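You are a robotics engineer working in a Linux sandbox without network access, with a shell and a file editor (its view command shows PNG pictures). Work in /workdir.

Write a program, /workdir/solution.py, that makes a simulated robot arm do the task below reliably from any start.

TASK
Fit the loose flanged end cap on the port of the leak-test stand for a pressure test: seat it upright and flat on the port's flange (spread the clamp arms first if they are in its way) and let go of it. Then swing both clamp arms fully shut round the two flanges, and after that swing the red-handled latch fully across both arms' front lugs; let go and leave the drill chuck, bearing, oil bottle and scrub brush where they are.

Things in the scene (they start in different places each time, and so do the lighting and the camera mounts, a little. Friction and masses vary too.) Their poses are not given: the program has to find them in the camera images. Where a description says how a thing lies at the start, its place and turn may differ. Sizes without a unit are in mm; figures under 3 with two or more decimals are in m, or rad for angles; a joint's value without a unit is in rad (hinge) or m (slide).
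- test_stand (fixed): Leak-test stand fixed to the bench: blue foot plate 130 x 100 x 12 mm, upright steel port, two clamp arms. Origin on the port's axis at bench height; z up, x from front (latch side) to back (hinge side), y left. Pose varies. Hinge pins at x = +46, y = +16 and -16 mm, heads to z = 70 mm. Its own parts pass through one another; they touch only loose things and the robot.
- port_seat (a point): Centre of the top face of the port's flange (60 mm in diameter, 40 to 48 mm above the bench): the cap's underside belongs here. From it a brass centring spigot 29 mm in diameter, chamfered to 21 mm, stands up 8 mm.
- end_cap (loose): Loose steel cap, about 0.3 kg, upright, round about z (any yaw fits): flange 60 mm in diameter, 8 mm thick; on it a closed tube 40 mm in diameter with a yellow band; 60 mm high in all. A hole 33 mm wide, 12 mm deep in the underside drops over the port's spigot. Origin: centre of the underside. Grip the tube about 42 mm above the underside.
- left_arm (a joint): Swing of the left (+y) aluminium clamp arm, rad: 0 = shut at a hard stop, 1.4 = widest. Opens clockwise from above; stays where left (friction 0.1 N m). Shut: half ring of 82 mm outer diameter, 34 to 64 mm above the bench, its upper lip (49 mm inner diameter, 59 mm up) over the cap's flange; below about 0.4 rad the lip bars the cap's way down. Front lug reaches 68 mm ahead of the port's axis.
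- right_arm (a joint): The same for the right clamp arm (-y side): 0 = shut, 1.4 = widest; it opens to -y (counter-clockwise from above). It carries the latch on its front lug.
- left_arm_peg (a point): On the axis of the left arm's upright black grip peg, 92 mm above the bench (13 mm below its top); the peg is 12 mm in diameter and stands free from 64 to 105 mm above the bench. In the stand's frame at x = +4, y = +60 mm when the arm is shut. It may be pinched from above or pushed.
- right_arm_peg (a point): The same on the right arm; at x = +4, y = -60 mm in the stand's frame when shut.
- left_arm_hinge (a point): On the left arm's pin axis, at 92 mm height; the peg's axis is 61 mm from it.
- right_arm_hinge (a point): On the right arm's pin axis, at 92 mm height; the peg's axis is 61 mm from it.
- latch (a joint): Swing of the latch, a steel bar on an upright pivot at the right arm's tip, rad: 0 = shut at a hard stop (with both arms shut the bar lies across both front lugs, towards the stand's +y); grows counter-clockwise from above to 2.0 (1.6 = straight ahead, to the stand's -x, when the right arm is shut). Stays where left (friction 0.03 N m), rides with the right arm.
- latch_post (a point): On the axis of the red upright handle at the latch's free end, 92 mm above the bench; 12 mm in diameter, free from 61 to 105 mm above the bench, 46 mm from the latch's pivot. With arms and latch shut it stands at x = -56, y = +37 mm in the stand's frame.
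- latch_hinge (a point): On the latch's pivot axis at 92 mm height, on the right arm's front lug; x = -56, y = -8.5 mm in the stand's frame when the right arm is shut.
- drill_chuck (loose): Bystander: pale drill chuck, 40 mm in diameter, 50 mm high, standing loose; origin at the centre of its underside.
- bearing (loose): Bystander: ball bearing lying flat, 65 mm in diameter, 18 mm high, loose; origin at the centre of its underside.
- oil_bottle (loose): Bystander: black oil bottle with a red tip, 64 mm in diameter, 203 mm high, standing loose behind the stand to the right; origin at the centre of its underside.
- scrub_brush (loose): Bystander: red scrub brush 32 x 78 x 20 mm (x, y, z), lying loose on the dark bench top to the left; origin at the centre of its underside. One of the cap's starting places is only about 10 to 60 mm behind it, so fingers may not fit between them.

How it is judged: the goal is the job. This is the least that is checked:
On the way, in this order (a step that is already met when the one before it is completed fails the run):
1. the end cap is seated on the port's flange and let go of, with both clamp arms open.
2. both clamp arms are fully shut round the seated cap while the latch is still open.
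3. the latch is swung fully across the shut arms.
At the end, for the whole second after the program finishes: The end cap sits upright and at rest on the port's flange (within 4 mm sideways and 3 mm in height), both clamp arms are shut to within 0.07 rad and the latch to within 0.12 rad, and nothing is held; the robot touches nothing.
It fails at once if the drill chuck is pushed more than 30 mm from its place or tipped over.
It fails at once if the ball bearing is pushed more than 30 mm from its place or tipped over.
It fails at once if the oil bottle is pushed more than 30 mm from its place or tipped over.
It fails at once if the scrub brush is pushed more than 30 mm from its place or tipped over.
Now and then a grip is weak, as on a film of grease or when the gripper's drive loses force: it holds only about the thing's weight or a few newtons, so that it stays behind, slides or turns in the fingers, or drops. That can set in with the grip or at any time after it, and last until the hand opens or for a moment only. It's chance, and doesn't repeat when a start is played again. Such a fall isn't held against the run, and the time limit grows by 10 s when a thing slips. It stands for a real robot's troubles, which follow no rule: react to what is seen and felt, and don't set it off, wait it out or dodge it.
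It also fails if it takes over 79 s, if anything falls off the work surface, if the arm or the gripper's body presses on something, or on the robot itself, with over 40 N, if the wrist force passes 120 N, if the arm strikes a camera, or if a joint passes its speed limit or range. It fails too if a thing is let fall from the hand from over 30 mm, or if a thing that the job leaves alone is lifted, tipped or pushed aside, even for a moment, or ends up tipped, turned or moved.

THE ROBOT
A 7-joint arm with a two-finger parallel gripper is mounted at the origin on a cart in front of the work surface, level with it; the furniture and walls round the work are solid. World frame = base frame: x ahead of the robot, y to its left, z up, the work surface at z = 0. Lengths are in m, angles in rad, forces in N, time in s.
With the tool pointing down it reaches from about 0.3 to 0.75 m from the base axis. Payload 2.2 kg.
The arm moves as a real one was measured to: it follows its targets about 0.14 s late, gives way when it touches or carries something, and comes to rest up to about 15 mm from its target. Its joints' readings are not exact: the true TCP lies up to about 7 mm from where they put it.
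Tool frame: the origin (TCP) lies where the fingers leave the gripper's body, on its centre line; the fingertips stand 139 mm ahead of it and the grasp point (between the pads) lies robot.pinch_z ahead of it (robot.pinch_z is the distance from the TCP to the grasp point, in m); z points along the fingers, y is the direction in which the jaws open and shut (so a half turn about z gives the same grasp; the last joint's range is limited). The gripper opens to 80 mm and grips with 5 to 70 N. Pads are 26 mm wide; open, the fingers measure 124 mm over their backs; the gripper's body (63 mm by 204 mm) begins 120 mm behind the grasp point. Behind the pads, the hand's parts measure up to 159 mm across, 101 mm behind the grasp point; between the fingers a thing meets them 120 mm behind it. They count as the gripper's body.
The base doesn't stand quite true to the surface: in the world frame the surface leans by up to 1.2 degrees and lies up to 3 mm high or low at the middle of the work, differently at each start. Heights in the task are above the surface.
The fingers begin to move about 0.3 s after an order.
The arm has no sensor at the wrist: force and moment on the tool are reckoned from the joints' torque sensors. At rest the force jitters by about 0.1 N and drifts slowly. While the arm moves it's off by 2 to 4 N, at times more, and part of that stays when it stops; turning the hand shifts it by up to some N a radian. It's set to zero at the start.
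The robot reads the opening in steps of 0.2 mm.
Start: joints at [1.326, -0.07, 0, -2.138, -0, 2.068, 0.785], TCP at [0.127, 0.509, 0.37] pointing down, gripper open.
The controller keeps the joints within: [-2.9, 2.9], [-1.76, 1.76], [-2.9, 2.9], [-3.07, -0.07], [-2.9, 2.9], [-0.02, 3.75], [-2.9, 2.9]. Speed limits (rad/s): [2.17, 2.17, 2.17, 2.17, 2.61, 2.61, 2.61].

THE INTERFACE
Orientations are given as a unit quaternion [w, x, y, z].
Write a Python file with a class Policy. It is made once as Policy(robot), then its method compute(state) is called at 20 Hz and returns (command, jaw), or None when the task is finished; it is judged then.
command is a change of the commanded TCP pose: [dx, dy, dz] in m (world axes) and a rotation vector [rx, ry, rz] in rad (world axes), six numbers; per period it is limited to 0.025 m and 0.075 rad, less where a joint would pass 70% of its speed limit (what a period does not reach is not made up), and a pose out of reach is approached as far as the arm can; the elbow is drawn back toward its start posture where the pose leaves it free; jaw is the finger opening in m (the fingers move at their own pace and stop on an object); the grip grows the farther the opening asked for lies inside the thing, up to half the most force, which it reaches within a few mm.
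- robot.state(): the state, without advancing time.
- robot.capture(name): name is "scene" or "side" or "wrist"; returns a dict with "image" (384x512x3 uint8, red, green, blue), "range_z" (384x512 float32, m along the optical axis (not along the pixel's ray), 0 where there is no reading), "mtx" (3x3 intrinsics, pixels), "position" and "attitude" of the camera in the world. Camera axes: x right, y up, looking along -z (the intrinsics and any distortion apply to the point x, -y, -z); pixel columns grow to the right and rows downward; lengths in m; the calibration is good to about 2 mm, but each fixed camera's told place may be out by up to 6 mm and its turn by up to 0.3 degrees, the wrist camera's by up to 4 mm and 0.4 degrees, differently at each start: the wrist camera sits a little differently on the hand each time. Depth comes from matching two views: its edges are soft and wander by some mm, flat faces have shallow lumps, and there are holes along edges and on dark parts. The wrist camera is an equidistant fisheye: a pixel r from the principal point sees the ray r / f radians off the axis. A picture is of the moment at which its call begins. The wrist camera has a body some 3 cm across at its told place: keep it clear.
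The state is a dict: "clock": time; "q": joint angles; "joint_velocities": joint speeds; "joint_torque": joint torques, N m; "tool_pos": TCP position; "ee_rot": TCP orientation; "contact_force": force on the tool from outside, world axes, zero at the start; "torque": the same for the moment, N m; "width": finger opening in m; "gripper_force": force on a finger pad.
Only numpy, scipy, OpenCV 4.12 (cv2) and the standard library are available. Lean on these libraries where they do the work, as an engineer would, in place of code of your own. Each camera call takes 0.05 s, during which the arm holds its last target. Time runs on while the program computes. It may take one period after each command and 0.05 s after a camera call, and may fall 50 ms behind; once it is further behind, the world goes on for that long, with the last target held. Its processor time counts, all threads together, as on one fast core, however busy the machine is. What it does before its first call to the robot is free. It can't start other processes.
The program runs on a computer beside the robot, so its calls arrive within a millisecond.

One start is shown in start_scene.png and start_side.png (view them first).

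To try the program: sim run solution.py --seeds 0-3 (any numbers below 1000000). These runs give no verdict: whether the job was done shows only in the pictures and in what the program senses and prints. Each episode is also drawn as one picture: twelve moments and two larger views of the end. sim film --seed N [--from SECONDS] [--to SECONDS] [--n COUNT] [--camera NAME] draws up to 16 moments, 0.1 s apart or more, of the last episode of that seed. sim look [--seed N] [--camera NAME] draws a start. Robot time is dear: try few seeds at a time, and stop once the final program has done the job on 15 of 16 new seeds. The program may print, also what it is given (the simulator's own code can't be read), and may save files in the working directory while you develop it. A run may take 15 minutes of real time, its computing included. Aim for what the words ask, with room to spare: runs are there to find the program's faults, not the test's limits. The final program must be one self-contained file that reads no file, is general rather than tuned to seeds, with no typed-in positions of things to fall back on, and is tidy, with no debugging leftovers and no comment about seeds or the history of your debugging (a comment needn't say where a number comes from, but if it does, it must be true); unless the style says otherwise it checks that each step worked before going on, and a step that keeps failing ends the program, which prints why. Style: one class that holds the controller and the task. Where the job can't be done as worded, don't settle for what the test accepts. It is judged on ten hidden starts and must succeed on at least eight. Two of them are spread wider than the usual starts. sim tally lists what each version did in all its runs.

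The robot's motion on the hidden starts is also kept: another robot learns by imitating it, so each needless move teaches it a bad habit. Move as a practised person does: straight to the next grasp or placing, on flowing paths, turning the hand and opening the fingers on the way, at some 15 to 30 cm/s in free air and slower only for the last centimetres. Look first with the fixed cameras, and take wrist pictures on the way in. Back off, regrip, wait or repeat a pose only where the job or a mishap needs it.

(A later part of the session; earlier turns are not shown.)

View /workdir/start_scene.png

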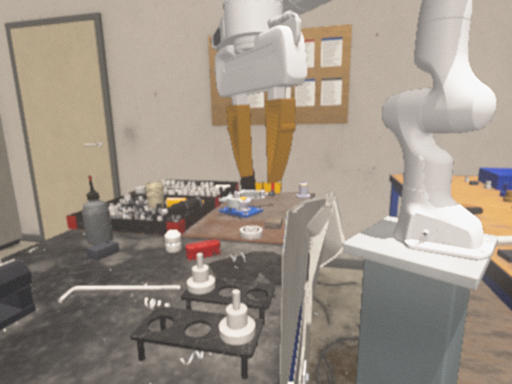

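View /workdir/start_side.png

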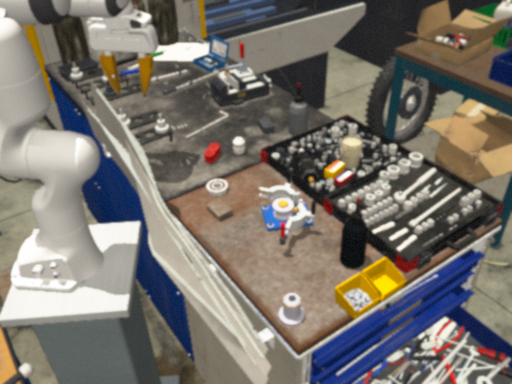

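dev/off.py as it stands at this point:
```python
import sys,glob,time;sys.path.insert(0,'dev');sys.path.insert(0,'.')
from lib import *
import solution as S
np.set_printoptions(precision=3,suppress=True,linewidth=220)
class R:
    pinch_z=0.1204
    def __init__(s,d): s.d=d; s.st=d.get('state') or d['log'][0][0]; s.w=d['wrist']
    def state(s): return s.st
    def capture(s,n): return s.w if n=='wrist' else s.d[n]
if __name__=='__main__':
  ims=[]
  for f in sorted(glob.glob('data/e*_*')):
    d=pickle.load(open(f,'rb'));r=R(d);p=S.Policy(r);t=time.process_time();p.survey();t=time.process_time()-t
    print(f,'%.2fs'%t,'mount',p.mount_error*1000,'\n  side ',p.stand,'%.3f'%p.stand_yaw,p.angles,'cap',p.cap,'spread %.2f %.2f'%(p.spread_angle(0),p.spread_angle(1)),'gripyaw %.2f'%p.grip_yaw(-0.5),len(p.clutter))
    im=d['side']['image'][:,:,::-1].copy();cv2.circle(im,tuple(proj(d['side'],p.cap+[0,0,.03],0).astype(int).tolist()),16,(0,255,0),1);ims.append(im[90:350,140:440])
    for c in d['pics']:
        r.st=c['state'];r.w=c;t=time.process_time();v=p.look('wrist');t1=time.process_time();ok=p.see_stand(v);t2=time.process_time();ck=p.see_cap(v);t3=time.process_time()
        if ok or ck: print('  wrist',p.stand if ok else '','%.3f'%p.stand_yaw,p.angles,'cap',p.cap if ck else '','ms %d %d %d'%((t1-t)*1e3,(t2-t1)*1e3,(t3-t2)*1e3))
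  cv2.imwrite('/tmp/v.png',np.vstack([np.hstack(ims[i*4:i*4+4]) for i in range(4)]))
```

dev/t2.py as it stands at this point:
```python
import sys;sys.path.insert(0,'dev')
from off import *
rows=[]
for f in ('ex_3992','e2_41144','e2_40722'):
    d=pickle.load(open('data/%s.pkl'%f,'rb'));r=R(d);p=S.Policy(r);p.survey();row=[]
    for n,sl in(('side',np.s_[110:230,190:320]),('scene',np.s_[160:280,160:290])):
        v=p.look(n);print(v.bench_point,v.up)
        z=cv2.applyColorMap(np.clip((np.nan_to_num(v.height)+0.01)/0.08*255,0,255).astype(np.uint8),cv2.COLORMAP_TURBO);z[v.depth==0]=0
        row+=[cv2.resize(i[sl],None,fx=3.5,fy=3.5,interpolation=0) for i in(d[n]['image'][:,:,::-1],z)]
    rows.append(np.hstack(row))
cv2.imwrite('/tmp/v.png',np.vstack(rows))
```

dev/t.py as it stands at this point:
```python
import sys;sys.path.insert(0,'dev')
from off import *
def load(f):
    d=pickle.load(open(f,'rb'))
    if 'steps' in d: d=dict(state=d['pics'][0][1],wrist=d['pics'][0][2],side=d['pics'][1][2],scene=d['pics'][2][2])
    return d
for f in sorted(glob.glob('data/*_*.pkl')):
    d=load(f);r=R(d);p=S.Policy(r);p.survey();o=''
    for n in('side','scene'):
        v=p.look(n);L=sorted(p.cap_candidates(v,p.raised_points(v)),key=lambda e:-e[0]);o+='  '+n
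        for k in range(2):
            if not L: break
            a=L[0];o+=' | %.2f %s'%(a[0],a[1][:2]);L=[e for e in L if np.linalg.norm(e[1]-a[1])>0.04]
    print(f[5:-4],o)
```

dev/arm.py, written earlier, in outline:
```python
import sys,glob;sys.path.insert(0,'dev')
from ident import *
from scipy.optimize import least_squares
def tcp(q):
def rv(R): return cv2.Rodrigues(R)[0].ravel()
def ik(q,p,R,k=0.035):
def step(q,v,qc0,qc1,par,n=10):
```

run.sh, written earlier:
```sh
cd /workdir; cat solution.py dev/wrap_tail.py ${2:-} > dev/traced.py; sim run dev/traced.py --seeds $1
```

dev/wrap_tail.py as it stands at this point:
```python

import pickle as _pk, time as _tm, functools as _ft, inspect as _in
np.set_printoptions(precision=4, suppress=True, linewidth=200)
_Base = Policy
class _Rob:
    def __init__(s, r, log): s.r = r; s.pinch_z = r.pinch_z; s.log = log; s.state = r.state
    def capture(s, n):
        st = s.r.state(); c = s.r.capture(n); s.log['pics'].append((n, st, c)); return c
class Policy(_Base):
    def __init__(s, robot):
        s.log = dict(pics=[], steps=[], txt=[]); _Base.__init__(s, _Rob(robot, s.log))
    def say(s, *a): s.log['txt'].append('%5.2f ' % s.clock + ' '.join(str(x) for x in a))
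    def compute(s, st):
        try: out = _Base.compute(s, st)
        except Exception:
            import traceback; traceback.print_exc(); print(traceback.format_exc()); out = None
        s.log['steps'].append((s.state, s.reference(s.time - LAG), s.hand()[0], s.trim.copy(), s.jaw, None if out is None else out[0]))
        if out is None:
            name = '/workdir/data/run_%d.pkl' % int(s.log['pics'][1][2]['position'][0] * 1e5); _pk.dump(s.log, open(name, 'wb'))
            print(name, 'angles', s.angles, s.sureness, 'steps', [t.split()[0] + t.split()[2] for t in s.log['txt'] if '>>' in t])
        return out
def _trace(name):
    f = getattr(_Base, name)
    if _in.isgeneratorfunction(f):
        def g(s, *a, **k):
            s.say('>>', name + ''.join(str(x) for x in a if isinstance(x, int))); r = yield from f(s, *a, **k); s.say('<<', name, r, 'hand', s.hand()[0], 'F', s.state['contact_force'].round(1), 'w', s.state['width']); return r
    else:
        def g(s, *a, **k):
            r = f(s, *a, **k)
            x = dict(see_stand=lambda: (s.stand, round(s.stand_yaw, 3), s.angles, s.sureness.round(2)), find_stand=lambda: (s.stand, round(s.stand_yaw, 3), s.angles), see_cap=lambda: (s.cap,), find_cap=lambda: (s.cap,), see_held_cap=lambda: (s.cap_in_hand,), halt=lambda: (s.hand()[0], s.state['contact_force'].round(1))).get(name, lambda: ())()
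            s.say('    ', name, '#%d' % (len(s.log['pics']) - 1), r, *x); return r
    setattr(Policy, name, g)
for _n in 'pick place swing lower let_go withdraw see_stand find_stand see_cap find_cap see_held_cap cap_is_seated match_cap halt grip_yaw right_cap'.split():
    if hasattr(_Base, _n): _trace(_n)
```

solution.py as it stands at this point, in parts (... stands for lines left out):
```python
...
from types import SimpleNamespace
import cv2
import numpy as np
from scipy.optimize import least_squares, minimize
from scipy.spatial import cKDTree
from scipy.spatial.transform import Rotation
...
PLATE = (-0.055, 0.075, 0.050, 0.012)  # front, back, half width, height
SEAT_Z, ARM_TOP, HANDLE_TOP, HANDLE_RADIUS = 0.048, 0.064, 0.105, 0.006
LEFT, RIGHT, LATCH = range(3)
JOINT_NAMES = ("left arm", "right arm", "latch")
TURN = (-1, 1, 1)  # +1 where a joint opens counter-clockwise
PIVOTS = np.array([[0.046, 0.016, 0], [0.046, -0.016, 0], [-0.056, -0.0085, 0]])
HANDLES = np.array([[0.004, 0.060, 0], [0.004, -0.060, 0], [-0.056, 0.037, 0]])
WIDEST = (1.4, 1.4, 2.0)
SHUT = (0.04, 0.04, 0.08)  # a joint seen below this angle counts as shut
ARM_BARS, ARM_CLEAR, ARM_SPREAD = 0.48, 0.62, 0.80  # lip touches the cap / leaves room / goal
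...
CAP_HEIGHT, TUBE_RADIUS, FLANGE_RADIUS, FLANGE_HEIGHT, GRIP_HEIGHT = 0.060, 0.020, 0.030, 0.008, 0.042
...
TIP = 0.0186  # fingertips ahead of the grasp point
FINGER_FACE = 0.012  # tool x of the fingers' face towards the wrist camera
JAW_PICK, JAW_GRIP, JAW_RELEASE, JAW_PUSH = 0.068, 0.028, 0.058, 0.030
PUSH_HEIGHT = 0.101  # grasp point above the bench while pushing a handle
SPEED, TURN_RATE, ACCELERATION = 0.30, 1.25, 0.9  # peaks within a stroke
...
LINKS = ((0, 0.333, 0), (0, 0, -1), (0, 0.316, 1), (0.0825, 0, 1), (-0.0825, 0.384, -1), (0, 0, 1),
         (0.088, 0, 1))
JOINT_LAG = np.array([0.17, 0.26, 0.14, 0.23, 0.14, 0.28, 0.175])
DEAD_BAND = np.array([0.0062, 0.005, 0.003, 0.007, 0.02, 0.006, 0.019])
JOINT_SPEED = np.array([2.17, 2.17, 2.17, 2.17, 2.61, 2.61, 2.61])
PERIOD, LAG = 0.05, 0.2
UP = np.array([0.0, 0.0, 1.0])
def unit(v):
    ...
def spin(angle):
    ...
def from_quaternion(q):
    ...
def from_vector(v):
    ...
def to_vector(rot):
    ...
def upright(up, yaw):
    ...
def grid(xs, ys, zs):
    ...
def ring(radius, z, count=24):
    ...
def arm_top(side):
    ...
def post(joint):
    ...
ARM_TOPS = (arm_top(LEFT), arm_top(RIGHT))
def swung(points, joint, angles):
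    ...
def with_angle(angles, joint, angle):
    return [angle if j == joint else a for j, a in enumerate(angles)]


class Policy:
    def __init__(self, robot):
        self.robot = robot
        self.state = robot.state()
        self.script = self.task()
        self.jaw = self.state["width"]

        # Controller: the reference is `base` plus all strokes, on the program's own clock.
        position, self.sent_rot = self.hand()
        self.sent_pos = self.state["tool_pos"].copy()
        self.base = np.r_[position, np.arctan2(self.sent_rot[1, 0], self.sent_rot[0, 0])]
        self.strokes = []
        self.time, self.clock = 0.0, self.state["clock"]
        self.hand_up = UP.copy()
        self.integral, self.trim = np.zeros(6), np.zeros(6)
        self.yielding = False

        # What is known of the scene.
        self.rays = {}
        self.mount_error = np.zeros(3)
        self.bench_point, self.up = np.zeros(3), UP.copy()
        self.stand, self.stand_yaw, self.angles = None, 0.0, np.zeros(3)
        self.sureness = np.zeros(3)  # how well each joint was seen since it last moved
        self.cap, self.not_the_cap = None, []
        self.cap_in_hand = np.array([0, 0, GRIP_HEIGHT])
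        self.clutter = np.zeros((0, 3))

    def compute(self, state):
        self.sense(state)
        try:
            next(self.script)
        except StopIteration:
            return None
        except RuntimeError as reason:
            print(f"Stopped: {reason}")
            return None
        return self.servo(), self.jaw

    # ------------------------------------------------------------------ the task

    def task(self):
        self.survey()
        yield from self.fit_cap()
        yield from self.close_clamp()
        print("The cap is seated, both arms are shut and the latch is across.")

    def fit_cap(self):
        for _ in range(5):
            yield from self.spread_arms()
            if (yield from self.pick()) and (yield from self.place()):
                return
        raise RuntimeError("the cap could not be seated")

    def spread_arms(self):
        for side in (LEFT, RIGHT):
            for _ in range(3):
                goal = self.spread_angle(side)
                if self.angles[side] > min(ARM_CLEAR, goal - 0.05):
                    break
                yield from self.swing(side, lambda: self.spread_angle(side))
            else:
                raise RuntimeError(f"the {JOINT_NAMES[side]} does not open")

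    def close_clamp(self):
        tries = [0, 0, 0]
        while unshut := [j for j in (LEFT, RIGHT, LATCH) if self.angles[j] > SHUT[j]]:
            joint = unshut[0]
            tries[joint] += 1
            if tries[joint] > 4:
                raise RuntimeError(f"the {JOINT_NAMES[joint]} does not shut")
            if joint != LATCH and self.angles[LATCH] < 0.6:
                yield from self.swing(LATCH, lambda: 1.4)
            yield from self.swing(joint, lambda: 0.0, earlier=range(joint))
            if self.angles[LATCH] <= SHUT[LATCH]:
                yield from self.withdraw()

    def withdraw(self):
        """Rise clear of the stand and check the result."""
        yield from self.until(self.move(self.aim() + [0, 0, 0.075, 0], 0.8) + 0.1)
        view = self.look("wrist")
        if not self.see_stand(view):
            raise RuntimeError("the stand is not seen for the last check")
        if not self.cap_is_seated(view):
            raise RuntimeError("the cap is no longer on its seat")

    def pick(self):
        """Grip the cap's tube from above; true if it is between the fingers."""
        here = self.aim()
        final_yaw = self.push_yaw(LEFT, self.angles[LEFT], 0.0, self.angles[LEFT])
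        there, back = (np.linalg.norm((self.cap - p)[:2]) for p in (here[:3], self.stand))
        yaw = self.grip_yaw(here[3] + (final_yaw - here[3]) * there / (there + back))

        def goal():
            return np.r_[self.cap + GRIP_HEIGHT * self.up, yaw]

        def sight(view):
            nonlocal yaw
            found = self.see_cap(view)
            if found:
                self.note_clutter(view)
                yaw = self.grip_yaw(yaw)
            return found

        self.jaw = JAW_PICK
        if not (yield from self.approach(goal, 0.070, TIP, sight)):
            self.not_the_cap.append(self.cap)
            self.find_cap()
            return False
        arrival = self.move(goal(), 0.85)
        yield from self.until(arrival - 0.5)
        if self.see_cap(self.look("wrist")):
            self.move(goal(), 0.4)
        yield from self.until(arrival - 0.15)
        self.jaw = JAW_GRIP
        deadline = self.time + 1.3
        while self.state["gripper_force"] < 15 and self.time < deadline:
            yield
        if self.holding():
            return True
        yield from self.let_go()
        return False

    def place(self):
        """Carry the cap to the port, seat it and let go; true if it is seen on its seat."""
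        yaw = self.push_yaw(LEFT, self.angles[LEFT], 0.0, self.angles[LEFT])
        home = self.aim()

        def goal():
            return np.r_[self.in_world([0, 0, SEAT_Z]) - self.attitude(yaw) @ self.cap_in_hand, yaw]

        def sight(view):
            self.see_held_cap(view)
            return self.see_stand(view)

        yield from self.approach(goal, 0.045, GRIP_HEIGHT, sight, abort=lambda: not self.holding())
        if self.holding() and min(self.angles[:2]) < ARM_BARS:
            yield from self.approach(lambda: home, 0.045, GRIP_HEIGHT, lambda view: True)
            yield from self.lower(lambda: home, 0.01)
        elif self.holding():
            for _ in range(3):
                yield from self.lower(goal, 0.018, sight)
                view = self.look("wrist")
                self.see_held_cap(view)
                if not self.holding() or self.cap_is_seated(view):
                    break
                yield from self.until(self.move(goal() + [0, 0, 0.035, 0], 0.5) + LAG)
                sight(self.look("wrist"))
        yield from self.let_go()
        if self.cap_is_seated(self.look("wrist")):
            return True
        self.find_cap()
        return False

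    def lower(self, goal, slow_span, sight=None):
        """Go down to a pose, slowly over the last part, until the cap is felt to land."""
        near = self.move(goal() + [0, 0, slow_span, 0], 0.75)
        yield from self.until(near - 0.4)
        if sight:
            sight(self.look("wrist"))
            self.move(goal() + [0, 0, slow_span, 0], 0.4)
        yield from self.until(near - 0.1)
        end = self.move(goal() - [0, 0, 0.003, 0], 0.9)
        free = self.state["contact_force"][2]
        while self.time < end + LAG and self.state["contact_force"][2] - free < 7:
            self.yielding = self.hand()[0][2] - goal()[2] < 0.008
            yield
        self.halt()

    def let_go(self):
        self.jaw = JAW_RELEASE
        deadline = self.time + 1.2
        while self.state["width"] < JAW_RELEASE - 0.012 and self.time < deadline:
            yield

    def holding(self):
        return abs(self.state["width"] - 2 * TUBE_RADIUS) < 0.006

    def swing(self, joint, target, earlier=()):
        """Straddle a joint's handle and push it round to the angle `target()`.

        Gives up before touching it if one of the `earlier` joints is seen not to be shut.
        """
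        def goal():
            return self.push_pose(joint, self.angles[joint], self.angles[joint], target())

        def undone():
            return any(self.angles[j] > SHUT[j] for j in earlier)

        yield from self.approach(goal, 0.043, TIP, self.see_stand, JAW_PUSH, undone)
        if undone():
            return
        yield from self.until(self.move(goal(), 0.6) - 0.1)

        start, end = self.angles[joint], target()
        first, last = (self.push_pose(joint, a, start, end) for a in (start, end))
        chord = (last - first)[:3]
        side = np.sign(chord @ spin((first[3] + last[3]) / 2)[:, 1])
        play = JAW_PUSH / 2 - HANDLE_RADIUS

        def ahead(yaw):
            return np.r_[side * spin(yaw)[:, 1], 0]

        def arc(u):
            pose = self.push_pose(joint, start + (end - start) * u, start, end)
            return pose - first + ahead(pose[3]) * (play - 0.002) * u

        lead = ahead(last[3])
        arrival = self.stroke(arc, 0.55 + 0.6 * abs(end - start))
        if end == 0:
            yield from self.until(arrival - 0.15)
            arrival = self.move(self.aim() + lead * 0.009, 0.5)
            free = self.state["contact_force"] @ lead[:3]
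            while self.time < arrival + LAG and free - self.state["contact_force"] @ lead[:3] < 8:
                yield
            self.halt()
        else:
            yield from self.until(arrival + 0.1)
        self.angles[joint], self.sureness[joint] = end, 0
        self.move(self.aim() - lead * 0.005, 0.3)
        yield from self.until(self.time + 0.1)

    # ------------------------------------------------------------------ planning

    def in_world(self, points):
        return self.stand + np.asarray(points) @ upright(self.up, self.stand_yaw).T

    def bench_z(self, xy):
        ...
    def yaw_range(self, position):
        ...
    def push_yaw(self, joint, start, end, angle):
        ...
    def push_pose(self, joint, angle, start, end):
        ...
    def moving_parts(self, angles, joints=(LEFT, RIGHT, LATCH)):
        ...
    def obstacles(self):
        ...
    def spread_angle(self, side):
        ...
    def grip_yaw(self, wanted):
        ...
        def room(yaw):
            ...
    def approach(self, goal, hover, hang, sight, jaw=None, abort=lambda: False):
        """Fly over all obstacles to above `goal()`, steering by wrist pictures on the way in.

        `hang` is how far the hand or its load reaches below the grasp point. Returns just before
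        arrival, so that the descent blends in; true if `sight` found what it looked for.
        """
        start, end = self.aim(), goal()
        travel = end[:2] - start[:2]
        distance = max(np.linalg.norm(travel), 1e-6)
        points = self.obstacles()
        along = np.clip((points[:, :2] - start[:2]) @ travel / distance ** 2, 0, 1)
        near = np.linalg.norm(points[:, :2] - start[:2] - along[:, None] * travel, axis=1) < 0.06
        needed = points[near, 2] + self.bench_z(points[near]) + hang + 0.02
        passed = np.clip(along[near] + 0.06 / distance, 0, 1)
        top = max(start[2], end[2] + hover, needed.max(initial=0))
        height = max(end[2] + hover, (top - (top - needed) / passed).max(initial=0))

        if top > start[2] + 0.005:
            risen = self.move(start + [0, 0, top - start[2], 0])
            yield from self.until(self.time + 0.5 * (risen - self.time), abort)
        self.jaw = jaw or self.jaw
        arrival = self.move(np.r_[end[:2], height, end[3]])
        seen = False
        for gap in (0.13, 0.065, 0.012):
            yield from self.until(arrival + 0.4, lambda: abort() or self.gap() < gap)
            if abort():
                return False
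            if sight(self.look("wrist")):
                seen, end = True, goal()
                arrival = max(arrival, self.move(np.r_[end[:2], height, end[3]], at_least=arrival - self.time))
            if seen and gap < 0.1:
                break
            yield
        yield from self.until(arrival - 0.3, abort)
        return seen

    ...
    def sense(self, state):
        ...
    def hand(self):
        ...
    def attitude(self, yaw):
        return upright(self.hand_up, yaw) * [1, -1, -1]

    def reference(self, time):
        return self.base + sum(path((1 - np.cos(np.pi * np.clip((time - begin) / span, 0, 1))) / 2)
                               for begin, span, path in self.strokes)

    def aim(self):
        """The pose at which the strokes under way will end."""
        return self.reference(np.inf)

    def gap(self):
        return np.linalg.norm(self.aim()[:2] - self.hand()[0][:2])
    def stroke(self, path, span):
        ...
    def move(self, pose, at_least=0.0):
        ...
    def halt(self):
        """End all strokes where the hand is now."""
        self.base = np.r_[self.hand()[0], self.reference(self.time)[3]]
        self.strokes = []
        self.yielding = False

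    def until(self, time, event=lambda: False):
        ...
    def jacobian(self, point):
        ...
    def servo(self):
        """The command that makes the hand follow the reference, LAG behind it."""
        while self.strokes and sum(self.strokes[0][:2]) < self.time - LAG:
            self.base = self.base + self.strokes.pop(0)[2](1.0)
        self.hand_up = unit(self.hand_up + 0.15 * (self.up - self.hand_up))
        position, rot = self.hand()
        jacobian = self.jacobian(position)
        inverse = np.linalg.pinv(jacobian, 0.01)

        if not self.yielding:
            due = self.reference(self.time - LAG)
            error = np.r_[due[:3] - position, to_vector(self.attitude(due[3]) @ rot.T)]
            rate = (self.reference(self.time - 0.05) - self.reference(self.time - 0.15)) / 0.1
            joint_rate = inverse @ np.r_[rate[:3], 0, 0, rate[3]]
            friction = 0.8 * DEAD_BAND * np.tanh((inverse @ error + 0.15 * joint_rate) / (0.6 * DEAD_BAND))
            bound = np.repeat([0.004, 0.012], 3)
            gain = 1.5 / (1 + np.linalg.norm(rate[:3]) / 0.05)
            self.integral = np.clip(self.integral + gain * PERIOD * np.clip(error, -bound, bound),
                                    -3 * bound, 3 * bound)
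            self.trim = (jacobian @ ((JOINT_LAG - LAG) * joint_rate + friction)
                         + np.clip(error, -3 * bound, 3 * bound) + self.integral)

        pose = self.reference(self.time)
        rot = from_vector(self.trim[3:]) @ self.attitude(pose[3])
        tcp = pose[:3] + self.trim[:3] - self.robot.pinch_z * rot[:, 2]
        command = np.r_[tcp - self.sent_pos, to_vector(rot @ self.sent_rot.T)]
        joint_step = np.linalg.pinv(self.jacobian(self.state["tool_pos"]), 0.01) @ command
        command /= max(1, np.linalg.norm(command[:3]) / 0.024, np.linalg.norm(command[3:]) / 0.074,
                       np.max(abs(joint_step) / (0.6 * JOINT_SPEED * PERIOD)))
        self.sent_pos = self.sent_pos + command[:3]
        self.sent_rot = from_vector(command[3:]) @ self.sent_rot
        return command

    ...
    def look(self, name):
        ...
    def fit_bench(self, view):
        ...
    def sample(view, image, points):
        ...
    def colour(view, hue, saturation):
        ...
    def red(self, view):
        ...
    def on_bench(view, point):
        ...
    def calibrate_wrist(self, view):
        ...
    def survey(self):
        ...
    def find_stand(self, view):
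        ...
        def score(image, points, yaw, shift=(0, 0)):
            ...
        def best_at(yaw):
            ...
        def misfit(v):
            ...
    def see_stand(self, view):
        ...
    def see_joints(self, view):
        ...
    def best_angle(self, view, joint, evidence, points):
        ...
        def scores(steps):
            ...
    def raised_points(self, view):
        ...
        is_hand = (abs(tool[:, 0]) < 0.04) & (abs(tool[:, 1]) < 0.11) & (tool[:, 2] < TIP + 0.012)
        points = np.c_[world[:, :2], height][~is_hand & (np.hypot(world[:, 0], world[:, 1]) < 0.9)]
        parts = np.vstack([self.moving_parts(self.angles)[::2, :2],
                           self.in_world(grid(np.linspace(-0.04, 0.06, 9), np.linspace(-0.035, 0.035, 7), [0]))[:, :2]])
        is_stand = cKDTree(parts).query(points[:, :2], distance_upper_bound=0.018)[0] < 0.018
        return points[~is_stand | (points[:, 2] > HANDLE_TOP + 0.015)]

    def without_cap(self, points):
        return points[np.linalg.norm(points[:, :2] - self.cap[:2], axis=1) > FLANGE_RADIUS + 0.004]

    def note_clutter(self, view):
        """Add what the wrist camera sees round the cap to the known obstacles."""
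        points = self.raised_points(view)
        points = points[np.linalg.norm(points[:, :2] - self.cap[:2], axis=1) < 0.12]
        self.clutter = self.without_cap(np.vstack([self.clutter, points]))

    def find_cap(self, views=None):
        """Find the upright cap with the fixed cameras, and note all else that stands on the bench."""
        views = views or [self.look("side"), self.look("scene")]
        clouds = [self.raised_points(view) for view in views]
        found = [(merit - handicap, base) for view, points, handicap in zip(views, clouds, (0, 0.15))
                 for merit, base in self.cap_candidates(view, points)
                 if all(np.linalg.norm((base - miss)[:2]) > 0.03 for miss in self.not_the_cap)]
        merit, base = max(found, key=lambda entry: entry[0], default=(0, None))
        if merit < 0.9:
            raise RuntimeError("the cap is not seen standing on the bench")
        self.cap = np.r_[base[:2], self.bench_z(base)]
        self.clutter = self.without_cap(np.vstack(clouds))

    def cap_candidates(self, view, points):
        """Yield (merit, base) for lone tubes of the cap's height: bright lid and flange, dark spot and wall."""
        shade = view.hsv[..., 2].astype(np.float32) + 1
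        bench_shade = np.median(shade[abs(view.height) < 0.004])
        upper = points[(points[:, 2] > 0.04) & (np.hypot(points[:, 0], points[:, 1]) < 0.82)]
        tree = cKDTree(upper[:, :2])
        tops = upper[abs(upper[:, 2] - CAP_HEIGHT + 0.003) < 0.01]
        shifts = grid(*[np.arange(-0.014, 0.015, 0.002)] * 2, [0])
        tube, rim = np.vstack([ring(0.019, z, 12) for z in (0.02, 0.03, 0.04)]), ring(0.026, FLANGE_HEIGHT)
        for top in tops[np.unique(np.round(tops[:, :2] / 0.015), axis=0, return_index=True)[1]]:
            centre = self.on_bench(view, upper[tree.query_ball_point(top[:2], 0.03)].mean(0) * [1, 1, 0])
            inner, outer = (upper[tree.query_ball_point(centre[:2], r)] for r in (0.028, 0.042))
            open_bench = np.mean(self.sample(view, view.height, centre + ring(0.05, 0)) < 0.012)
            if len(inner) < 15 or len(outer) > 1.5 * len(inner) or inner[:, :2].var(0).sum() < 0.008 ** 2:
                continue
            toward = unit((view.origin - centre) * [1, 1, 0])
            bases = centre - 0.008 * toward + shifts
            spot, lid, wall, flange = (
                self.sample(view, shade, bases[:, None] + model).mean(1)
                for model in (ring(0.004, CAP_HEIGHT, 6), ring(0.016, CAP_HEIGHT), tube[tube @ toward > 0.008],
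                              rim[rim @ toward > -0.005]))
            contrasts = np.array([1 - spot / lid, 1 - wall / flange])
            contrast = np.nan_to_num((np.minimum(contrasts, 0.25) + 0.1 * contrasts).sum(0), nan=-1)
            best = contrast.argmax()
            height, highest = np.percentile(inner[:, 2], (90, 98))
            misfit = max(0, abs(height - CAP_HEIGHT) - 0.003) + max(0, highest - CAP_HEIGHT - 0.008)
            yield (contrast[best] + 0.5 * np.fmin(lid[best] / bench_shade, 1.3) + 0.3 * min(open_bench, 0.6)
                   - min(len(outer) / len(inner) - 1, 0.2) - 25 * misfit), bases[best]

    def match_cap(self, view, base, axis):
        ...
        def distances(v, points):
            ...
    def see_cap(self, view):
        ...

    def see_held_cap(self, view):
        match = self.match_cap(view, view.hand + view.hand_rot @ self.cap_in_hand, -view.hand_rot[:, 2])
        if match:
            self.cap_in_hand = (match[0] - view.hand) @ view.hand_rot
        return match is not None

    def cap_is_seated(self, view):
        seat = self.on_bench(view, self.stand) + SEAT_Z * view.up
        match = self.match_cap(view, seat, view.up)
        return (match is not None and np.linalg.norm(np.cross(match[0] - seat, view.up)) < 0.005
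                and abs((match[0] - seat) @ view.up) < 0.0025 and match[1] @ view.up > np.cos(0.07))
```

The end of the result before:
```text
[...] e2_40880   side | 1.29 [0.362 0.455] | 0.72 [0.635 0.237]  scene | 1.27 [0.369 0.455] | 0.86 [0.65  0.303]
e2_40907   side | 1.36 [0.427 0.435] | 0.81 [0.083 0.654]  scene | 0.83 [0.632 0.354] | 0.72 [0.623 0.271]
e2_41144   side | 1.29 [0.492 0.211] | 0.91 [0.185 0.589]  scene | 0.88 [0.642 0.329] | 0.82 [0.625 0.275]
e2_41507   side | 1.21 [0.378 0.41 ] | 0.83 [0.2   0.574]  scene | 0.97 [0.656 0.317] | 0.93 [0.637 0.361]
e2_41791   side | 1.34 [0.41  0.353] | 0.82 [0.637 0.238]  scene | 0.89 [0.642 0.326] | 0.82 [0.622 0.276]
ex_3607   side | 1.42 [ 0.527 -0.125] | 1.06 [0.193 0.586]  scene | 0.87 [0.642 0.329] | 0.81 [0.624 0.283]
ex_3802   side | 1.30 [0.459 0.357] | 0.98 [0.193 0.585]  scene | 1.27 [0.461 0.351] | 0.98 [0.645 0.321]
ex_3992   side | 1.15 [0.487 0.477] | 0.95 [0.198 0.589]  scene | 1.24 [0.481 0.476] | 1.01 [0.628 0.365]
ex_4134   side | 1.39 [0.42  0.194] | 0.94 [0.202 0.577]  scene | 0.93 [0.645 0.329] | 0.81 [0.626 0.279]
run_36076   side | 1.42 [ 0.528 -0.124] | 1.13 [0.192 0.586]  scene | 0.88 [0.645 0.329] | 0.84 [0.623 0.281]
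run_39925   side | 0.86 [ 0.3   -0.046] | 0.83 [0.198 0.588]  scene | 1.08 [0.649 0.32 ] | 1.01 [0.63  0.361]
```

```bash
cd /workdir; cat > dev/t2.py <<'E'
import sys;sys.path.insert(0,'dev')
from off import *
exec(open('dev/t.py').read().split('for f in')[0].split('import *')[1])
for f in ('data/run_39925.pkl','data/ex_3992.pkl'):
  d=load(f);r=R(d);p=S.Policy(r);p.survey()
  for n in('side','scene'):
    v=p.look(n);P=p.raised_points(v);k=P[(np.hypot(P[:,0]-.488,P[:,1]-.472)<0.04)&(P[:,2]>0.04)];print(f,n,v.up,v.bench_point,len(k),k.mean(0),k.std(0),np.percentile(k[:,2],[50,90,98]))
    print([(round(m,2),b[:2]) for m,b in p.cap_candidates(v,P) if np.hypot(b[0]-.488,b[1]-.472)<0.04])
E
python3 dev/t2.py
```

```text
data/run_39925.pkl side [-0.011 -0.02   1.   ] [0.483 0.09  0.001] 46 [0.487 0.458 0.054] [0.005 0.005 0.007] [0.055 0.063 0.065]
[]
data/run_39925.pkl scene [-0.005 -0.017  1.   ] [ 0.353  0.512 -0.   ] 86 [0.468 0.484 0.051] [0.004 0.007 0.006] [0.051 0.059 0.06 ]
[]
data/ex_3992.pkl side [-0.01  -0.019  1.   ] [0.486 0.088 0.001] 56 [0.487 0.459 0.054] [0.007 0.006 0.007] [0.054 0.064 0.066]
[(np.float64(1.15), array([0.487, 0.477])), (np.float64(1.15), array([0.487, 0.477])), (np.float64(1.15), array([0.487, 0.477])), (np.float64(1.15), array([0.487, 0.477]))]
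data/ex_3992.pkl scene [-0.004 -0.017  1.   ] [ 0.355  0.514 -0.   ] 90 [0.468 0.484 0.051] [0.004 0.007 0.006] [0.051 0.059 0.06 ]
[(np.float32(1.24), array([0.481, 0.476])), (np.float32(1.24), array([0.481, 0.476])), (np.float32(1.24), array([0.481, 0.476])), (np.float32(1.24), array([0.481, 0.476])), (np.float32(1.24), array([0.481, 0.476]))]
```

```bash
cd /workdir; sed -i 's/if len(inner) < 15 or len(outer) > 1.5 \* len(inner) or inner\[:, :2\].var(0).sum() < 0.008 \*\* 2:/if len(inner) < 12 or len(outer) > 1.5 * len(inner):/' solution.py; python3 dev/t.py
cat > dev/id2.py <<'E'
import sys;sys.path.insert(0,'dev')
from arm import *
np.set_printoptions(precision=4,suppress=True,linewidth=200)
pairs=[(i,i) for i in range(7)]+[(1,3),(3,1),(5,1),(5,3),(0,2),(2,0),(4,0),(3,5),(1,5)]
def step2(q,v,qc,A,b,d,off,n=5):
    h=0.05/n;M=A+h*np.diag(b);dm=np.diag(M)
    for i in range(n):
        rhs=A@v+h*(qc+off-q);w=v.copy()
        for it in range(3):
            for j in range(7):
                r=rhs[j]-M[j]@w+dm[j]*w[j];w[j]=np.sign(r)*max(abs(r)-h*d[j],0)/dm[j]
        v=w;q=q+h*v
    return q,v
if __name__=='__main__':
  for f in sorted(glob.glob('data/run_*')):
    L=pickle.load(open(f,'rb'))['steps'][:-1]
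    t=np.array([l[0]['clock'] for l in L]);Q=np.array([l[0]['q'] for l in L]);V=np.array([l[0]['joint_velocities'] for l in L]);Acc=np.gradient(V,t,axis=0)
    p=L[0][0]['tool_pos'].copy();R=rq(L[0][0]['ee_rot']);C=[]
    for l in L: p=p+l[5][:3];R=cv2.Rodrigues(l[5][3:])[0]@R;C.append((p,R))
    for dl in (1,2):
      A=[];b=[]
      for i,l in enumerate(L):
        st=l[0]
        if i<3 or st['gripper_force']>0.1 or t[i+1 if i+1<len(t) else i]-t[i-2]>0.16: continue
        J=jac(st['q'],st['tool_pos']);c=C[i-dl]
        e=np.r_[c[0]-st['tool_pos'],rv(c[1]@rq(st['ee_rot']).T)];v=V[i];mv=abs(v)>0.012
        W=np.diag([1,1,1,.3,.3,.3]);Js=(W@J)[:,~mv];N=np.eye(6)-Js@np.linalg.pinv(Js,1e-3) if Js.size else np.eye(6)
        A.append(N@W@np.c_[J*np.sign(v),J*v,J,np.array([J[:,a]*Acc[i,c] for a,c in pairs]).T]);b.append(N@W@e)
      A=np.vstack(A);b=np.hstack(b);k=np.linalg.solve(A.T@A+1e-4*np.eye(A.shape[1]),A.T@b)
      print(f,dl,'\n',k[:28].reshape(4,7),k[28:],np.std(A@k-b))
E
python3 dev/id2.py
```

```text
e2_37307   side | 1.42 [ 0.508 -0.097] | 0.76 [ 0.646 -0.2  ]  scene | 0.91 [0.647 0.319] | 0.79 [0.629 0.359]
e2_37785   side | 1.35 [ 0.529 -0.204] | 0.79 [0.784 0.138]  scene | 0.88 [0.629 0.361] | 0.72 [ 0.509 -0.197]
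e2_39019   side | 1.40 [0.307 0.371] | 0.92 [0.177 0.59 ]  scene | 1.38 [0.316 0.362] | 0.86 [0.626 0.27 ]
e2_39647   side | 1.33 [0.43  0.454] | 0.90 [0.203 0.588]  scene | 1.32 [0.428 0.453] | 1.02 [0.655 0.325]
e2_39786   side | 1.32 [0.346 0.4  ] | 0.99 [0.19  0.579]  scene | 1.36 [0.349 0.406] | 0.91 [0.647 0.33 ]
e2_40404   side | 1.31 [0.431 0.485] | 0.85 [0.782 0.137]  scene | 1.33 [0.433 0.489] | 1.05 [0.647 0.332]
e2_40722   side | 1.22 [0.428 0.426] | 0.77 [0.196 0.582]  scene | 1.15 [0.426 0.431] | 0.92 [0.632 0.361]
e2_40880   side | 1.29 [0.362 0.455] | 0.72 [0.635 0.237]  scene | 1.27 [0.369 0.455] | 0.86 [0.65  0.303]
e2_40907   side | 1.36 [0.427 0.435] | 0.81 [0.083 0.654]  scene | 1.26 [0.428 0.426] | 0.83 [0.632 0.354]
e2_41144   side | 1.29 [0.492 0.211] | 0.91 [0.185 0.589]  scene | 1.26 [0.502 0.198] | 0.88 [0.642 0.329]
e2_41507   side | 1.21 [0.378 0.41 ] | 0.83 [0.2   0.574]  scene | 1.34 [0.378 0.422] | 0.97 [0.656 0.317]
e2_41791   side | 1.34 [0.41  0.353] | 0.82 [0.637 0.238]  scene | 1.38 [0.409 0.355] | 0.89 [0.642 0.326]
ex_3607   side | 1.42 [ 0.527 -0.125] | 1.06 [0.193 0.586]  scene | 0.87 [0.642 0.329] | 0.81 [0.624 0.283]
ex_3802   side | 1.30 [0.459 0.357] | 0.98 [0.193 0.585]  scene | 1.27 [0.461 0.351] | 0.98 [0.645 0.321]
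ex_3992   side | 1.15 [0.487 0.477] | 0.95 [0.198 0.589]  scene | 1.24 [0.481 0.476] | 1.01 [0.628 0.365]
ex_4134   side | 1.39 [0.42  0.194] | 0.94 [0.202 0.577]  scene | 1.13 [0.417 0.2  ] | 0.93 [0.645 0.329]
run_36076   side | 1.42 [ 0.528 -0.124] | 1.13 [0.192 0.586]  scene | 0.88 [0.645 0.329] | 0.84 [0.623 0.281]
run_39925   side | 1.18 [0.488 0.476] | 0.86 [ 0.3   -0.046]  scene | 1.22 [0.482 0.476] | 1.08 [0.649 0.32 ]
data/run_36076.pkl 1 
 [[ 0.0036  0.0132  0.0004  0.0042  0.0108  0.0054  0.0139]
 [ 0.1267  0.1427  0.1235  0.1825  0.1471  0.2038  0.1427]
 [-0.0164 -0.0142  0.0169 -0.0077 -0.0003 -0.0038  0.0042]
 [-0.0116  0.0189  0.0042  0.0118  0.0075  0.0122  0.0044]] [ 0.0013  0.0093 -0.0015 -0.0018  0.0082  0.0218  0.0036 -0.004   0.0021] 0.00225675325987415
data/run_36076.pkl 2 
 [[ 0.0027  0.0107  0.0003  0.0036  0.0114  0.0057  0.0147]
 [ 0.0827  0.1211  0.0778  0.1482  0.1032  0.1645  0.0916]
 [-0.0144 -0.0141  0.0156 -0.0066 -0.     -0.0045  0.0045]
 [-0.0125  0.0129 -0.0059  0.0045  0.0012  0.0054 -0.0019]] [-0.0008  0.0069 -0.0005 -0.0009  0.0123  0.0174  0.0039 -0.0041 -0.0009] 0.0019912844685224212
data/run_39925.pkl 1 
 [[ 0.0017  0.0047  0.0014  0.0006  0.0163  0.0013  0.0147]
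 [ 0.1339  0.18    0.1148  0.1927  0.1247  0.2155  0.1376]
 [-0.0056 -0.0105  0.0065 -0.0066 -0.0013 -0.003   0.0057]
 [ 0.0191  0.0203 -0.0071  0.0146  0.0034  0.0128  0.0043]] [ 0.0021  0.0091 -0.0014 -0.0015  0.0175 -0.0062  0.0026 -0.0056 -0.0015] 0.0022407235672934262
data/run_39925.pkl 2 
 [[ 0.002   0.0041  0.0009  0.0011  0.0161  0.0032  0.0139]
 [ 0.0918  0.1489  0.0618  0.1582  0.0828  0.1711  0.0895]
 [-0.0044 -0.0116  0.0067 -0.006  -0.0012 -0.0045  0.0071]
 [ 0.0105  0.0114 -0.0038  0.0071 -0.0021  0.0073 -0.0016]] [ 0.0014  0.0053 -0.0012  0.0002  0.0081 -0.0031  0.0019 -0.0058 -0.0024] 0.0019115411467570075
```

```bash
cd /workdir; cat > dev/ctl.py <<'E'
import sys;sys.path.insert(0,'dev')
from id2 import *
from multiprocessing import Pool
A=np.diag([.011,.017,.006,.010,.006,.009,.004]);A[1,3]=-.002;A[3,1]=-.004;A[2,0]=A[0,2]=.005
B=np.array([.105,.16,.095,.17,.11,.19,.115]);D=np.array([.003,.007,.0015,.003,.015,.004,.015])
def sim(kp,kd,ki,ff,prof,LAGJ,seed,L=0.2):
    rng=np.random.default_rng(seed);a=A*rng.uniform(.9,1.3);b=B*rng.uniform(.85,1.15,7);d=D*np.exp(rng.uniform(-.6,.8,7));off=rng.normal(0,0.004,7)
    DB=np.array([0.0062, 0.005, 0.003, 0.007, 0.02, 0.006, 0.019]) if ff==.8 else np.array([.004,.007,.002,.004,.017,.005,.017])
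    LJ=np.array([0.17, 0.26, 0.14, 0.23, 0.14, 0.28, 0.175]) if LAGJ==0 else np.array([.17,.21,.16,.22,.17,.24,.18])
    q=np.array([1.326,-0.07,0,-2.138,0,2.068,0.785]);v=q*0;qc=q-off;p,R,J=tcp(q)
    p0=np.r_[p,1.326];S=[];g=p0;k=1.0 if prof==0 else 1.12
    for t0,T,n in [(0,3,[.5,.15,.3,-1.1]),(2.7,.85*k,[.5,.15,.22,-1.1]),(4.0,.5*k,[.5,.15,.265,-1.1]),(4.25,.9*k,[.48,.02,.265,-1.4]),(4.9,.6*k,[.48,.02,.22,-1.4]),(5.9,1.2,[.43,.04,.22,-1.4])]:
        S.append((t0,T,np.array(n)-g));g=np.array(n)
    ease=[lambda u:(1-np.cos(np.pi*u))/2,lambda u:u**3*(10-15*u+6*u*u)][prof]
    def ref(t): return p0+sum(d*ease(np.clip((t-t0)/T,0,1)) for t0,T,d in S)
    I=np.zeros(6);E=[];V=[];C=[];P=[];bound=np.repeat([.004,.012],3)
    def r6(w): return np.r_[w[:3],0,0,w[3]]
    for i in range(170):
        t=i*.05;p,R,J=tcp(q);Ji=np.linalg.pinv(J)
        r=ref(t);e=ref(t-L);err=np.r_[e[:3]-p,rv(down(e[3])@R.T)];E.append(err);V.append((J@v)[:3]);P.append(p)
        w=(ref(t-0.05)-ref(t-0.15))/0.1;vq=Ji@r6(w);eq=Ji@err
        I=np.clip(I+ki/(1+np.linalg.norm(w[:3])/.05)*0.05*np.clip(err,-bound,bound),-3*bound,3*bound)
        o=J@((LJ-L)*vq+ff*DB*np.tanh((eq+0.15*vq)/(.6*DB)))+kp*err+I+kd*(r6((ref(t-L+.025)-ref(t-L-.025))/.05)-J@v)
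        n=ik(qc,r[:3]+o[:3],cv2.Rodrigues(o[3:])[0]@down(r[3]));C.append(r[:3]+o[:3])
        q,v=step2(q,v,qc,a,b,d,off,2) if 0 else (q,v)
        q,v=step2(q,v,(qc+n)/2,a,b,d,off,4);qc=n
    E=np.array(E)*1000;n=np.linalg.norm(E[:,:3],axis=1);V=np.array(V);P=np.array(P)
    return [n[:60].max(),n[66:76].mean(),n[80],(P[85:110,2].max()-.265)*1e3,(.22-P[105:125,2].min())*1e3,np.linalg.norm(E[104:118,:2],axis=1).max(),n[122:146].mean(),n[155:].mean(),np.abs(np.diff(C,3,axis=0)).mean()*1e4]
def job(c):
    r=np.array([sim(*c,s) for s in range(6)]);return c,r.mean(0),r.max(0)
np.set_printoptions(precision=1)
with Pool(4) as pool:
  for x in pool.map(job,[(1,0,1.5,.8,0,0),(1,0,1.5,.7,0,1),(1,.1,1.5,.7,0,1),(1,.1,1.5,.7,1,1),(.6,.08,1.5,.7,1,1),(.6,0,1.5,.7,1,1),(1,.2,1.5,.7,1,1),(1.5,.2,2,.7,1,1),(1,.15,2,.7,0,1),(1.5,.25,2,.5,0,1),(1,.15,2,0,1,1),(1,.15,2,.7,1,1)]): print(*x)
E
OMP_NUM_THREADS=1 OPENBLAS_NUM_THREADS=1 python3 dev/ctl.py
```

```text
(1, 0, 1.5, 0.8, 0, 0) [5.2 2.9 1.1 6.3 3.9 3.8 2.2 0.6 4.1] [7.6 4.9 2.7 9.  5.6 5.4 2.9 0.8 4.4]
(1, 0, 1.5, 0.7, 0, 1) [5.4 2.9 1.4 5.  4.4 3.7 2.  0.6 3.5] [7.4 4.8 2.7 8.  5.7 5.2 2.7 0.8 3.7]
(1, 0.1, 1.5, 0.7, 0, 1) [4.8 2.3 1.2 2.4 2.1 3.1 1.9 0.6 4.1] [6.5 4.2 2.6 5.3 3.4 3.7 3.2 0.8 4.4]
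(1, 0.1, 1.5, 0.7, 1, 1) [5.2 2.8 1.3 2.5 2.1 3.1 2.  0.6 3.6] [7.  4.9 2.6 5.5 3.7 3.7 3.1 0.8 4. ]
(0.6, 0.08, 1.5, 0.7, 1, 1) [6.4 3.4 1.6 2.  1.9 3.6 2.4 0.7 3.2] [8.6 6.  3.1 6.1 3.8 4.3 3.9 1.  3.5]
(0.6, 0, 1.5, 0.7, 1, 1) [6.9 4.2 1.9 4.2 3.4 4.7 2.4 0.7 3.1] [10.   6.8  3.4  8.1  5.5  6.4  3.5  1.3  3.5]
(1, 0.2, 1.5, 0.7, 1, 1) [4.9 2.5 1.2 1.  1.1 2.7 2.  0.7 4.9] [6.6 4.6 2.5 4.  2.4 3.2 3.3 1.1 5.1]
(1.5, 0.2, 2, 0.7, 1, 1) [4.  2.1 1.  1.7 1.3 2.4 1.6 0.5 5.3] [5.4 3.7 2.1 4.1 2.3 2.8 2.5 0.7 5.6]
(1, 0.15, 2, 0.7, 0, 1) [4.5 2.1 1.2 1.7 1.7 2.8 1.9 0.5 5. ] [6.1 3.8 2.5 4.9 2.7 3.4 3.  0.8 5.4]
(1.5, 0.25, 2, 0.5, 0, 1) [3.6 1.8 1.  1.  1.2 2.4 1.6 0.6 7.9] [4.9 3.4 2.1 3.3 1.8 2.8 2.7 0.8 8.3]
(1, 0.15, 2, 0, 1, 1) [5.1 3.4 1.1 0.5 1.  3.  2.  0.8 2.8] [6.5 5.8 2.3 4.  2.1 3.9 3.7 1.3 3. ]
(1, 0.15, 2, 0.7, 1, 1) [5.  2.6 1.2 1.8 1.5 2.8 1.9 0.6 4.1] [6.6 4.5 2.5 4.8 2.9 3.5 3.  0.8 4.4]
```

```bash
cd /workdir; python3 - <<'E'
s=open('solution.py').read()
def rep(a,b,new):
    global s
    i=s.index(a);j=s.index(b,i);s=s[:i]+new+s[j:]
def sub(a,b):
    global s
    assert a in s,a; s=s.replace(a,b)
sub("[0.17, 0.26, 0.14, 0.23, 0.14, 0.28, 0.175]","[0.17, 0.21, 0.16, 0.22, 0.17, 0.24, 0.18]")
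sub("[0.0062, 0.005, 0.003, 0.007, 0.02, 0.006, 0.019]","[0.004, 0.007, 0.002, 0.004, 0.017, 0.005, 0.017]")
sub("        self.integral, self.trim = np.zeros(6), np.zeros(6)\n        self.yielding = False\n","        self.integral, self.trim = np.zeros(6), np.zeros(6)\n")
sub("        self.strokes = []\n        self.yielding = False\n","        self.strokes = []\n")
rep("        if not self.yielding:","        pose = self.reference(self.time)\n        rot = from_vector",'''        due = self.reference(self.time - LAG)
        error = np.r_[due[:3] - position, to_vector(self.attitude(due[3]) @ rot.T)]
        slip = self.twist(self.time - LAG) - jacobian @ self.state["joint_velocities"]
        coming = self.twist(self.time - LAG / 2)
        joint_rate = inverse @ coming
        friction = 0.5 * DEAD_BAND * np.tanh((inverse @ error + 0.15 * joint_rate) / (0.6 * DEAD_BAND))
        bound = np.repeat([0.004, 0.012], 3)
        gain = 2 / (1 + np.linalg.norm(coming[:3]) / 0.05)
        self.integral = np.clip(self.integral + gain * PERIOD * np.clip(error, -bound, bound), -4 * bound, 4 * bound)
        self.trim = (jacobian @ ((JOINT_LAG - LAG) * joint_rate + friction)
                     + np.clip(error + 0.12 * slip, -4 * bound, 4 * bound) + self.integral)

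''')
sub("    def aim(self):",'''    def twist(self, time):
        rate = (self.reference(time + PERIOD) - self.reference(time - PERIOD)) / (2 * PERIOD)
        return np.r_[rate[:3], 0, 0, rate[3]]

    def aim(self):''')
sub("sum(self.strokes[0][:2]) < self.time - LAG:","sum(self.strokes[0][:2]) < self.time - LAG - PERIOD:")
rep("        end = self.move(goal() - [0, 0, 0.003, 0], 0.9)","    def let_go",'''        end = self.move(goal() - [0, 0, 0.008, 0], 0.9)
        free = self.state["contact_force"][2]

        def landed():
            down = self.hand()[0][2] < goal()[2] + 0.0015
            return self.state["contact_force"][2] - free > (3.5 if down else 15)

        yield from self.until(end + 0.5, landed)
        self.halt()

''')
rep("        deadline = self.time + 1.2","    def holding",'''        yield from self.until(self.time + 1.2, lambda: self.state["width"] > 2 * TUBE_RADIUS + 0.004)

''')
rep("        yield from self.until(arrival - 0.15)\n        self.jaw = JAW_GRIP","        if self.holding():\n            return True",'''        yield from self.until(arrival - 0.25)
        self.jaw = JAW_GRIP
        yield from self.until(self.time + 1.2, lambda: self.state["gripper_force"] > 15)
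''')
rep("        yield from self.until(self.move(goal(), 0.6) - 0.1)","    # ------------------------------------------------------------------ planning",'''        free = self.state["contact_force"][2]

        def blocked():
            return self.state["contact_force"][2] - free > 12

        yield from self.until(self.move(goal(), 0.6) - 0.1, blocked)
        if not blocked():
            yield from self.push(joint, self.angles[joint], target())
        self.sureness[joint] = 0

    def push(self, joint, start, end):
        """Push the straddled handle along its arc, on to the hard stop if shutting; notes the angle felt."""
        first, last = (self.push_pose(joint, a, start, end) for a in (start, end))
        side = np.sign((last - first)[:3] @ spin((first[3] + last[3]) / 2)[:, 1])
        play = JAW_PUSH / 2 - HANDLE_RADIUS

        def ahead(yaw):
            return np.r_[side * spin(yaw)[:, 1], 0]

        def arc(u):
            pose = self.push_pose(joint, start + (end - start) * u, start, end)
            return pose - first + ahead(pose[3]) * play * u

        lead = ahead(last[3])
        arrival = self.stroke(arc, 0.55 + 0.6 * abs(end - start))
        stopped = False
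        if end == 0:
            yield from self.until(arrival - 0.3)
            arrival = self.move(self.aim() + lead * 0.016, 0.9)
            yield from self.until(self.time + 0.2)
            sliding = self.state["gripper_force"]
            while self.time < arrival + 0.6 and not stopped:
                yield
                sliding = min(sliding, self.state["gripper_force"])
                stopped = self.state["gripper_force"] > 1.5 * sliding + 1.2
        else:
            yield from self.until(arrival + LAG)

        felt = self.hand()[0] - lead[:3] * play
        angles = np.arange(0, WIDEST[joint], 0.02)
        angle = min(angles, key=lambda a: abs((self.push_pose(joint, a, start, end)[:3] - felt) @ lead[:3])
                    + 0.1 * np.linalg.norm(self.push_pose(joint, a, start, end)[:3] - felt))
        if self.state["gripper_force"] > 0.1:
            self.angles[joint] = 0 if stopped and angle < 0.15 else angle
        self.halt()
        self.move(self.aim() - lead * 0.008, 0.3)

''')
rep("        if top > start[2] + 0.005:","        self.jaw = jaw or self.jaw",'''        if top > start[2] + 0.005:
            risen = self.move(start + [0, 0, top - start[2], 0])
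            share = (needed[along[near] * distance < 0.07].max(initial=0) - 0.02 - start[2]) / (top - start[2])
            share = np.arccos(1 - 2 * np.clip(share, 0.3, 1)) / np.pi
            yield from self.until(self.time + share * (risen - self.time) - PERIOD, abort)
''')
rep("    def cap_is_seated","\n\0" if 0 else "        seat = self.on_bench",'''    def cap_is_seated(self, view):
        """Whether the cap's lid lies level, on the port's axis and at the seated height."""
''')
s=s[:s.index("        seat = self.on_bench")]+'''        lid = self.on_bench(view, self.stand) + ring(0.013, SEAT_Z + CAP_HEIGHT) @ upright(view.up, 0).T
        offsets = abs(self.sample(view, view.height, lid) - SEAT_Z - CAP_HEIGHT)
        return np.sum(offsets < 0.0025) >= max(10, 0.85 * np.isfinite(offsets).sum())
'''
rep("    def without_cap","    def find_cap",'''    def without_cap(self, points, radius):
        return points[np.linalg.norm(points[:, :2] - self.cap[:2], axis=1) > radius]

    def note_clutter(self, view):
        """Correct the known obstacles round the cap by what the wrist camera sees."""
        new = self.raised_points(view)
        new = new[np.linalg.norm(new[:, :2] - self.cap[:2], axis=1) < 0.12]
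        close = np.linalg.norm(self.clutter[:, :2] - self.cap[:2], axis=1) < 0.1
        old = self.clutter[close]
        if len(old):
            seen = self.sample(view, view.height, old + np.outer(self.bench_z(old), UP))
            old = old[~(seen < old[:, 2] - 0.012)]
        self.clutter = self.without_cap(np.vstack([self.clutter[~close], old, new]), FLANGE_RADIUS + 0.004)

''')
sub("self.without_cap(np.vstack(clouds))","self.without_cap(np.vstack(clouds), FLANGE_RADIUS + 0.01)")
open('solution.py','w').write(s)
E
sed -i "s/'pick place swing/'pick place push swing/" dev/wrap_tail.py; bash dev/run.sh 4-9 | grep -v drawn
```

```text
seed 4: ran (19.28 s, 0.33 s of it while the program computed)
  peaks (forces smoothed over 0.04 s; joint_speed as a share of its limit): {'wrist_N': 8.88, 'joint_speed': 0.45}
  printed:
    The cap is seated, both arms are shut and the latch is across.
    /workdir/data/run_39786.pkl angles [-0.0157 -0.0082 -0.0391] [0.5913 0.755  0.7406] steps ['0.15pick', '2.91place', '5.31lower', '6.76let_go', '7.26swing0', '8.51push0', '9.91swing1', '11.41push1', '12.86swing2', '14.96push2', '16.91withdraw']
seed 5: ran (24.59 s, 0.34 s of it while the program computed)
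  peaks (forces smoothed over 0.04 s; joint_speed as a share of its limit): {'wrist_N': 10.7, 'joint_speed': 0.44}
  printed:
    The cap is seated, both arms are shut and the latch is across.
    /workdir/data/run_40880.pkl angles [-0.008  -0.0083 -0.0103] [0.6611 0.7673 0.8041] steps ['0.15swing0', '4.06push0', '5.11pick', '8.46place', '10.71lower', '12.21let_go', '12.71swing0', '13.96push0', '15.36swing1', '16.91push1', '18.36swing2', '20.46push2', '22.21withdraw']
seed 6: ran (19.33 s, 0.33 s of it while the program computed)
  peaks (forces smoothed over 0.04 s; joint_speed as a share of its limit): {'wrist_N': 9.49, 'joint_speed': 0.46}
  printed:
    The cap is seated, both arms are shut and the latch is across.
    /workdir/data/run_39647.pkl angles [-0.0158 -0.0075 -0.0301] [0.5546 0.7414 0.6218] steps ['0.15pick', '3.16place', '5.11lower', '6.71let_go', '7.21swing0', '8.51push0', '10.11swing1', '11.56push1', '13.01swing2', '15.16push2', '17.01withdraw']
seed 7: ran (22.56 s, 0.31 s of it while the program computed)
  peaks (forces smoothed over 0.04 s; joint_speed as a share of its limit): {'wrist_N': 6.56, 'joint_speed': 0.4}
  printed:
    The cap is seated, both arms are shut and the latch is across.
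    /workdir/data/run_37307.pkl angles [-0.0115 -0.0074 -0.011 ] [0.6269 0.7997 0.8351] steps ['0.15swing0', '4.26push0', '5.21pick', '7.81place', '9.31lower', '10.76let_go', '11.26swing0', '12.51push0', '13.86swing1', '15.36push1', '16.86swing2', '18.56push2', '20.21withdraw']
seed 8: ran (19.02 s, 0.32 s of it while the program computed)
  peaks (forces smoothed over 0.04 s; joint_speed as a share of its limit): {'wrist_N': 9.0, 'joint_speed': 0.45}
  printed:
    The cap is seated, both arms are shut and the latch is across.
    /workdir/data/run_41507.pkl angles [-0.0149 -0.0054 -0.0283] [0.5921 0.7574 0.7406] steps ['0.15pick', '2.97place', '4.67lower', '6.22let_go', '6.72swing0', '7.97push0', '9.47swing1', '11.02push1', '12.47swing2', '15.02push2', '16.72withdraw']
seed 9: ran (20.97 s, 0.32 s of it while the program computed)
  peaks (forces smoothed over 0.04 s; joint_speed as a share of its limit): {'wrist_N': 10.02, 'joint_speed': 0.49}
  printed:
    The cap is seated, both arms are shut and the latch is across.
    /workdir/data/run_41144.pkl angles [-0.0164 -0.0067 -0.0261] [0.6232 0.7359 0.6972] steps ['0.15pick', '4.97place', '6.37lower', '7.87let_go', '8.37swing0', '9.62push0', '11.02swing1', '12.57push1', '14.17swing2', '16.62push2', '18.62withdraw']
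6 run
```

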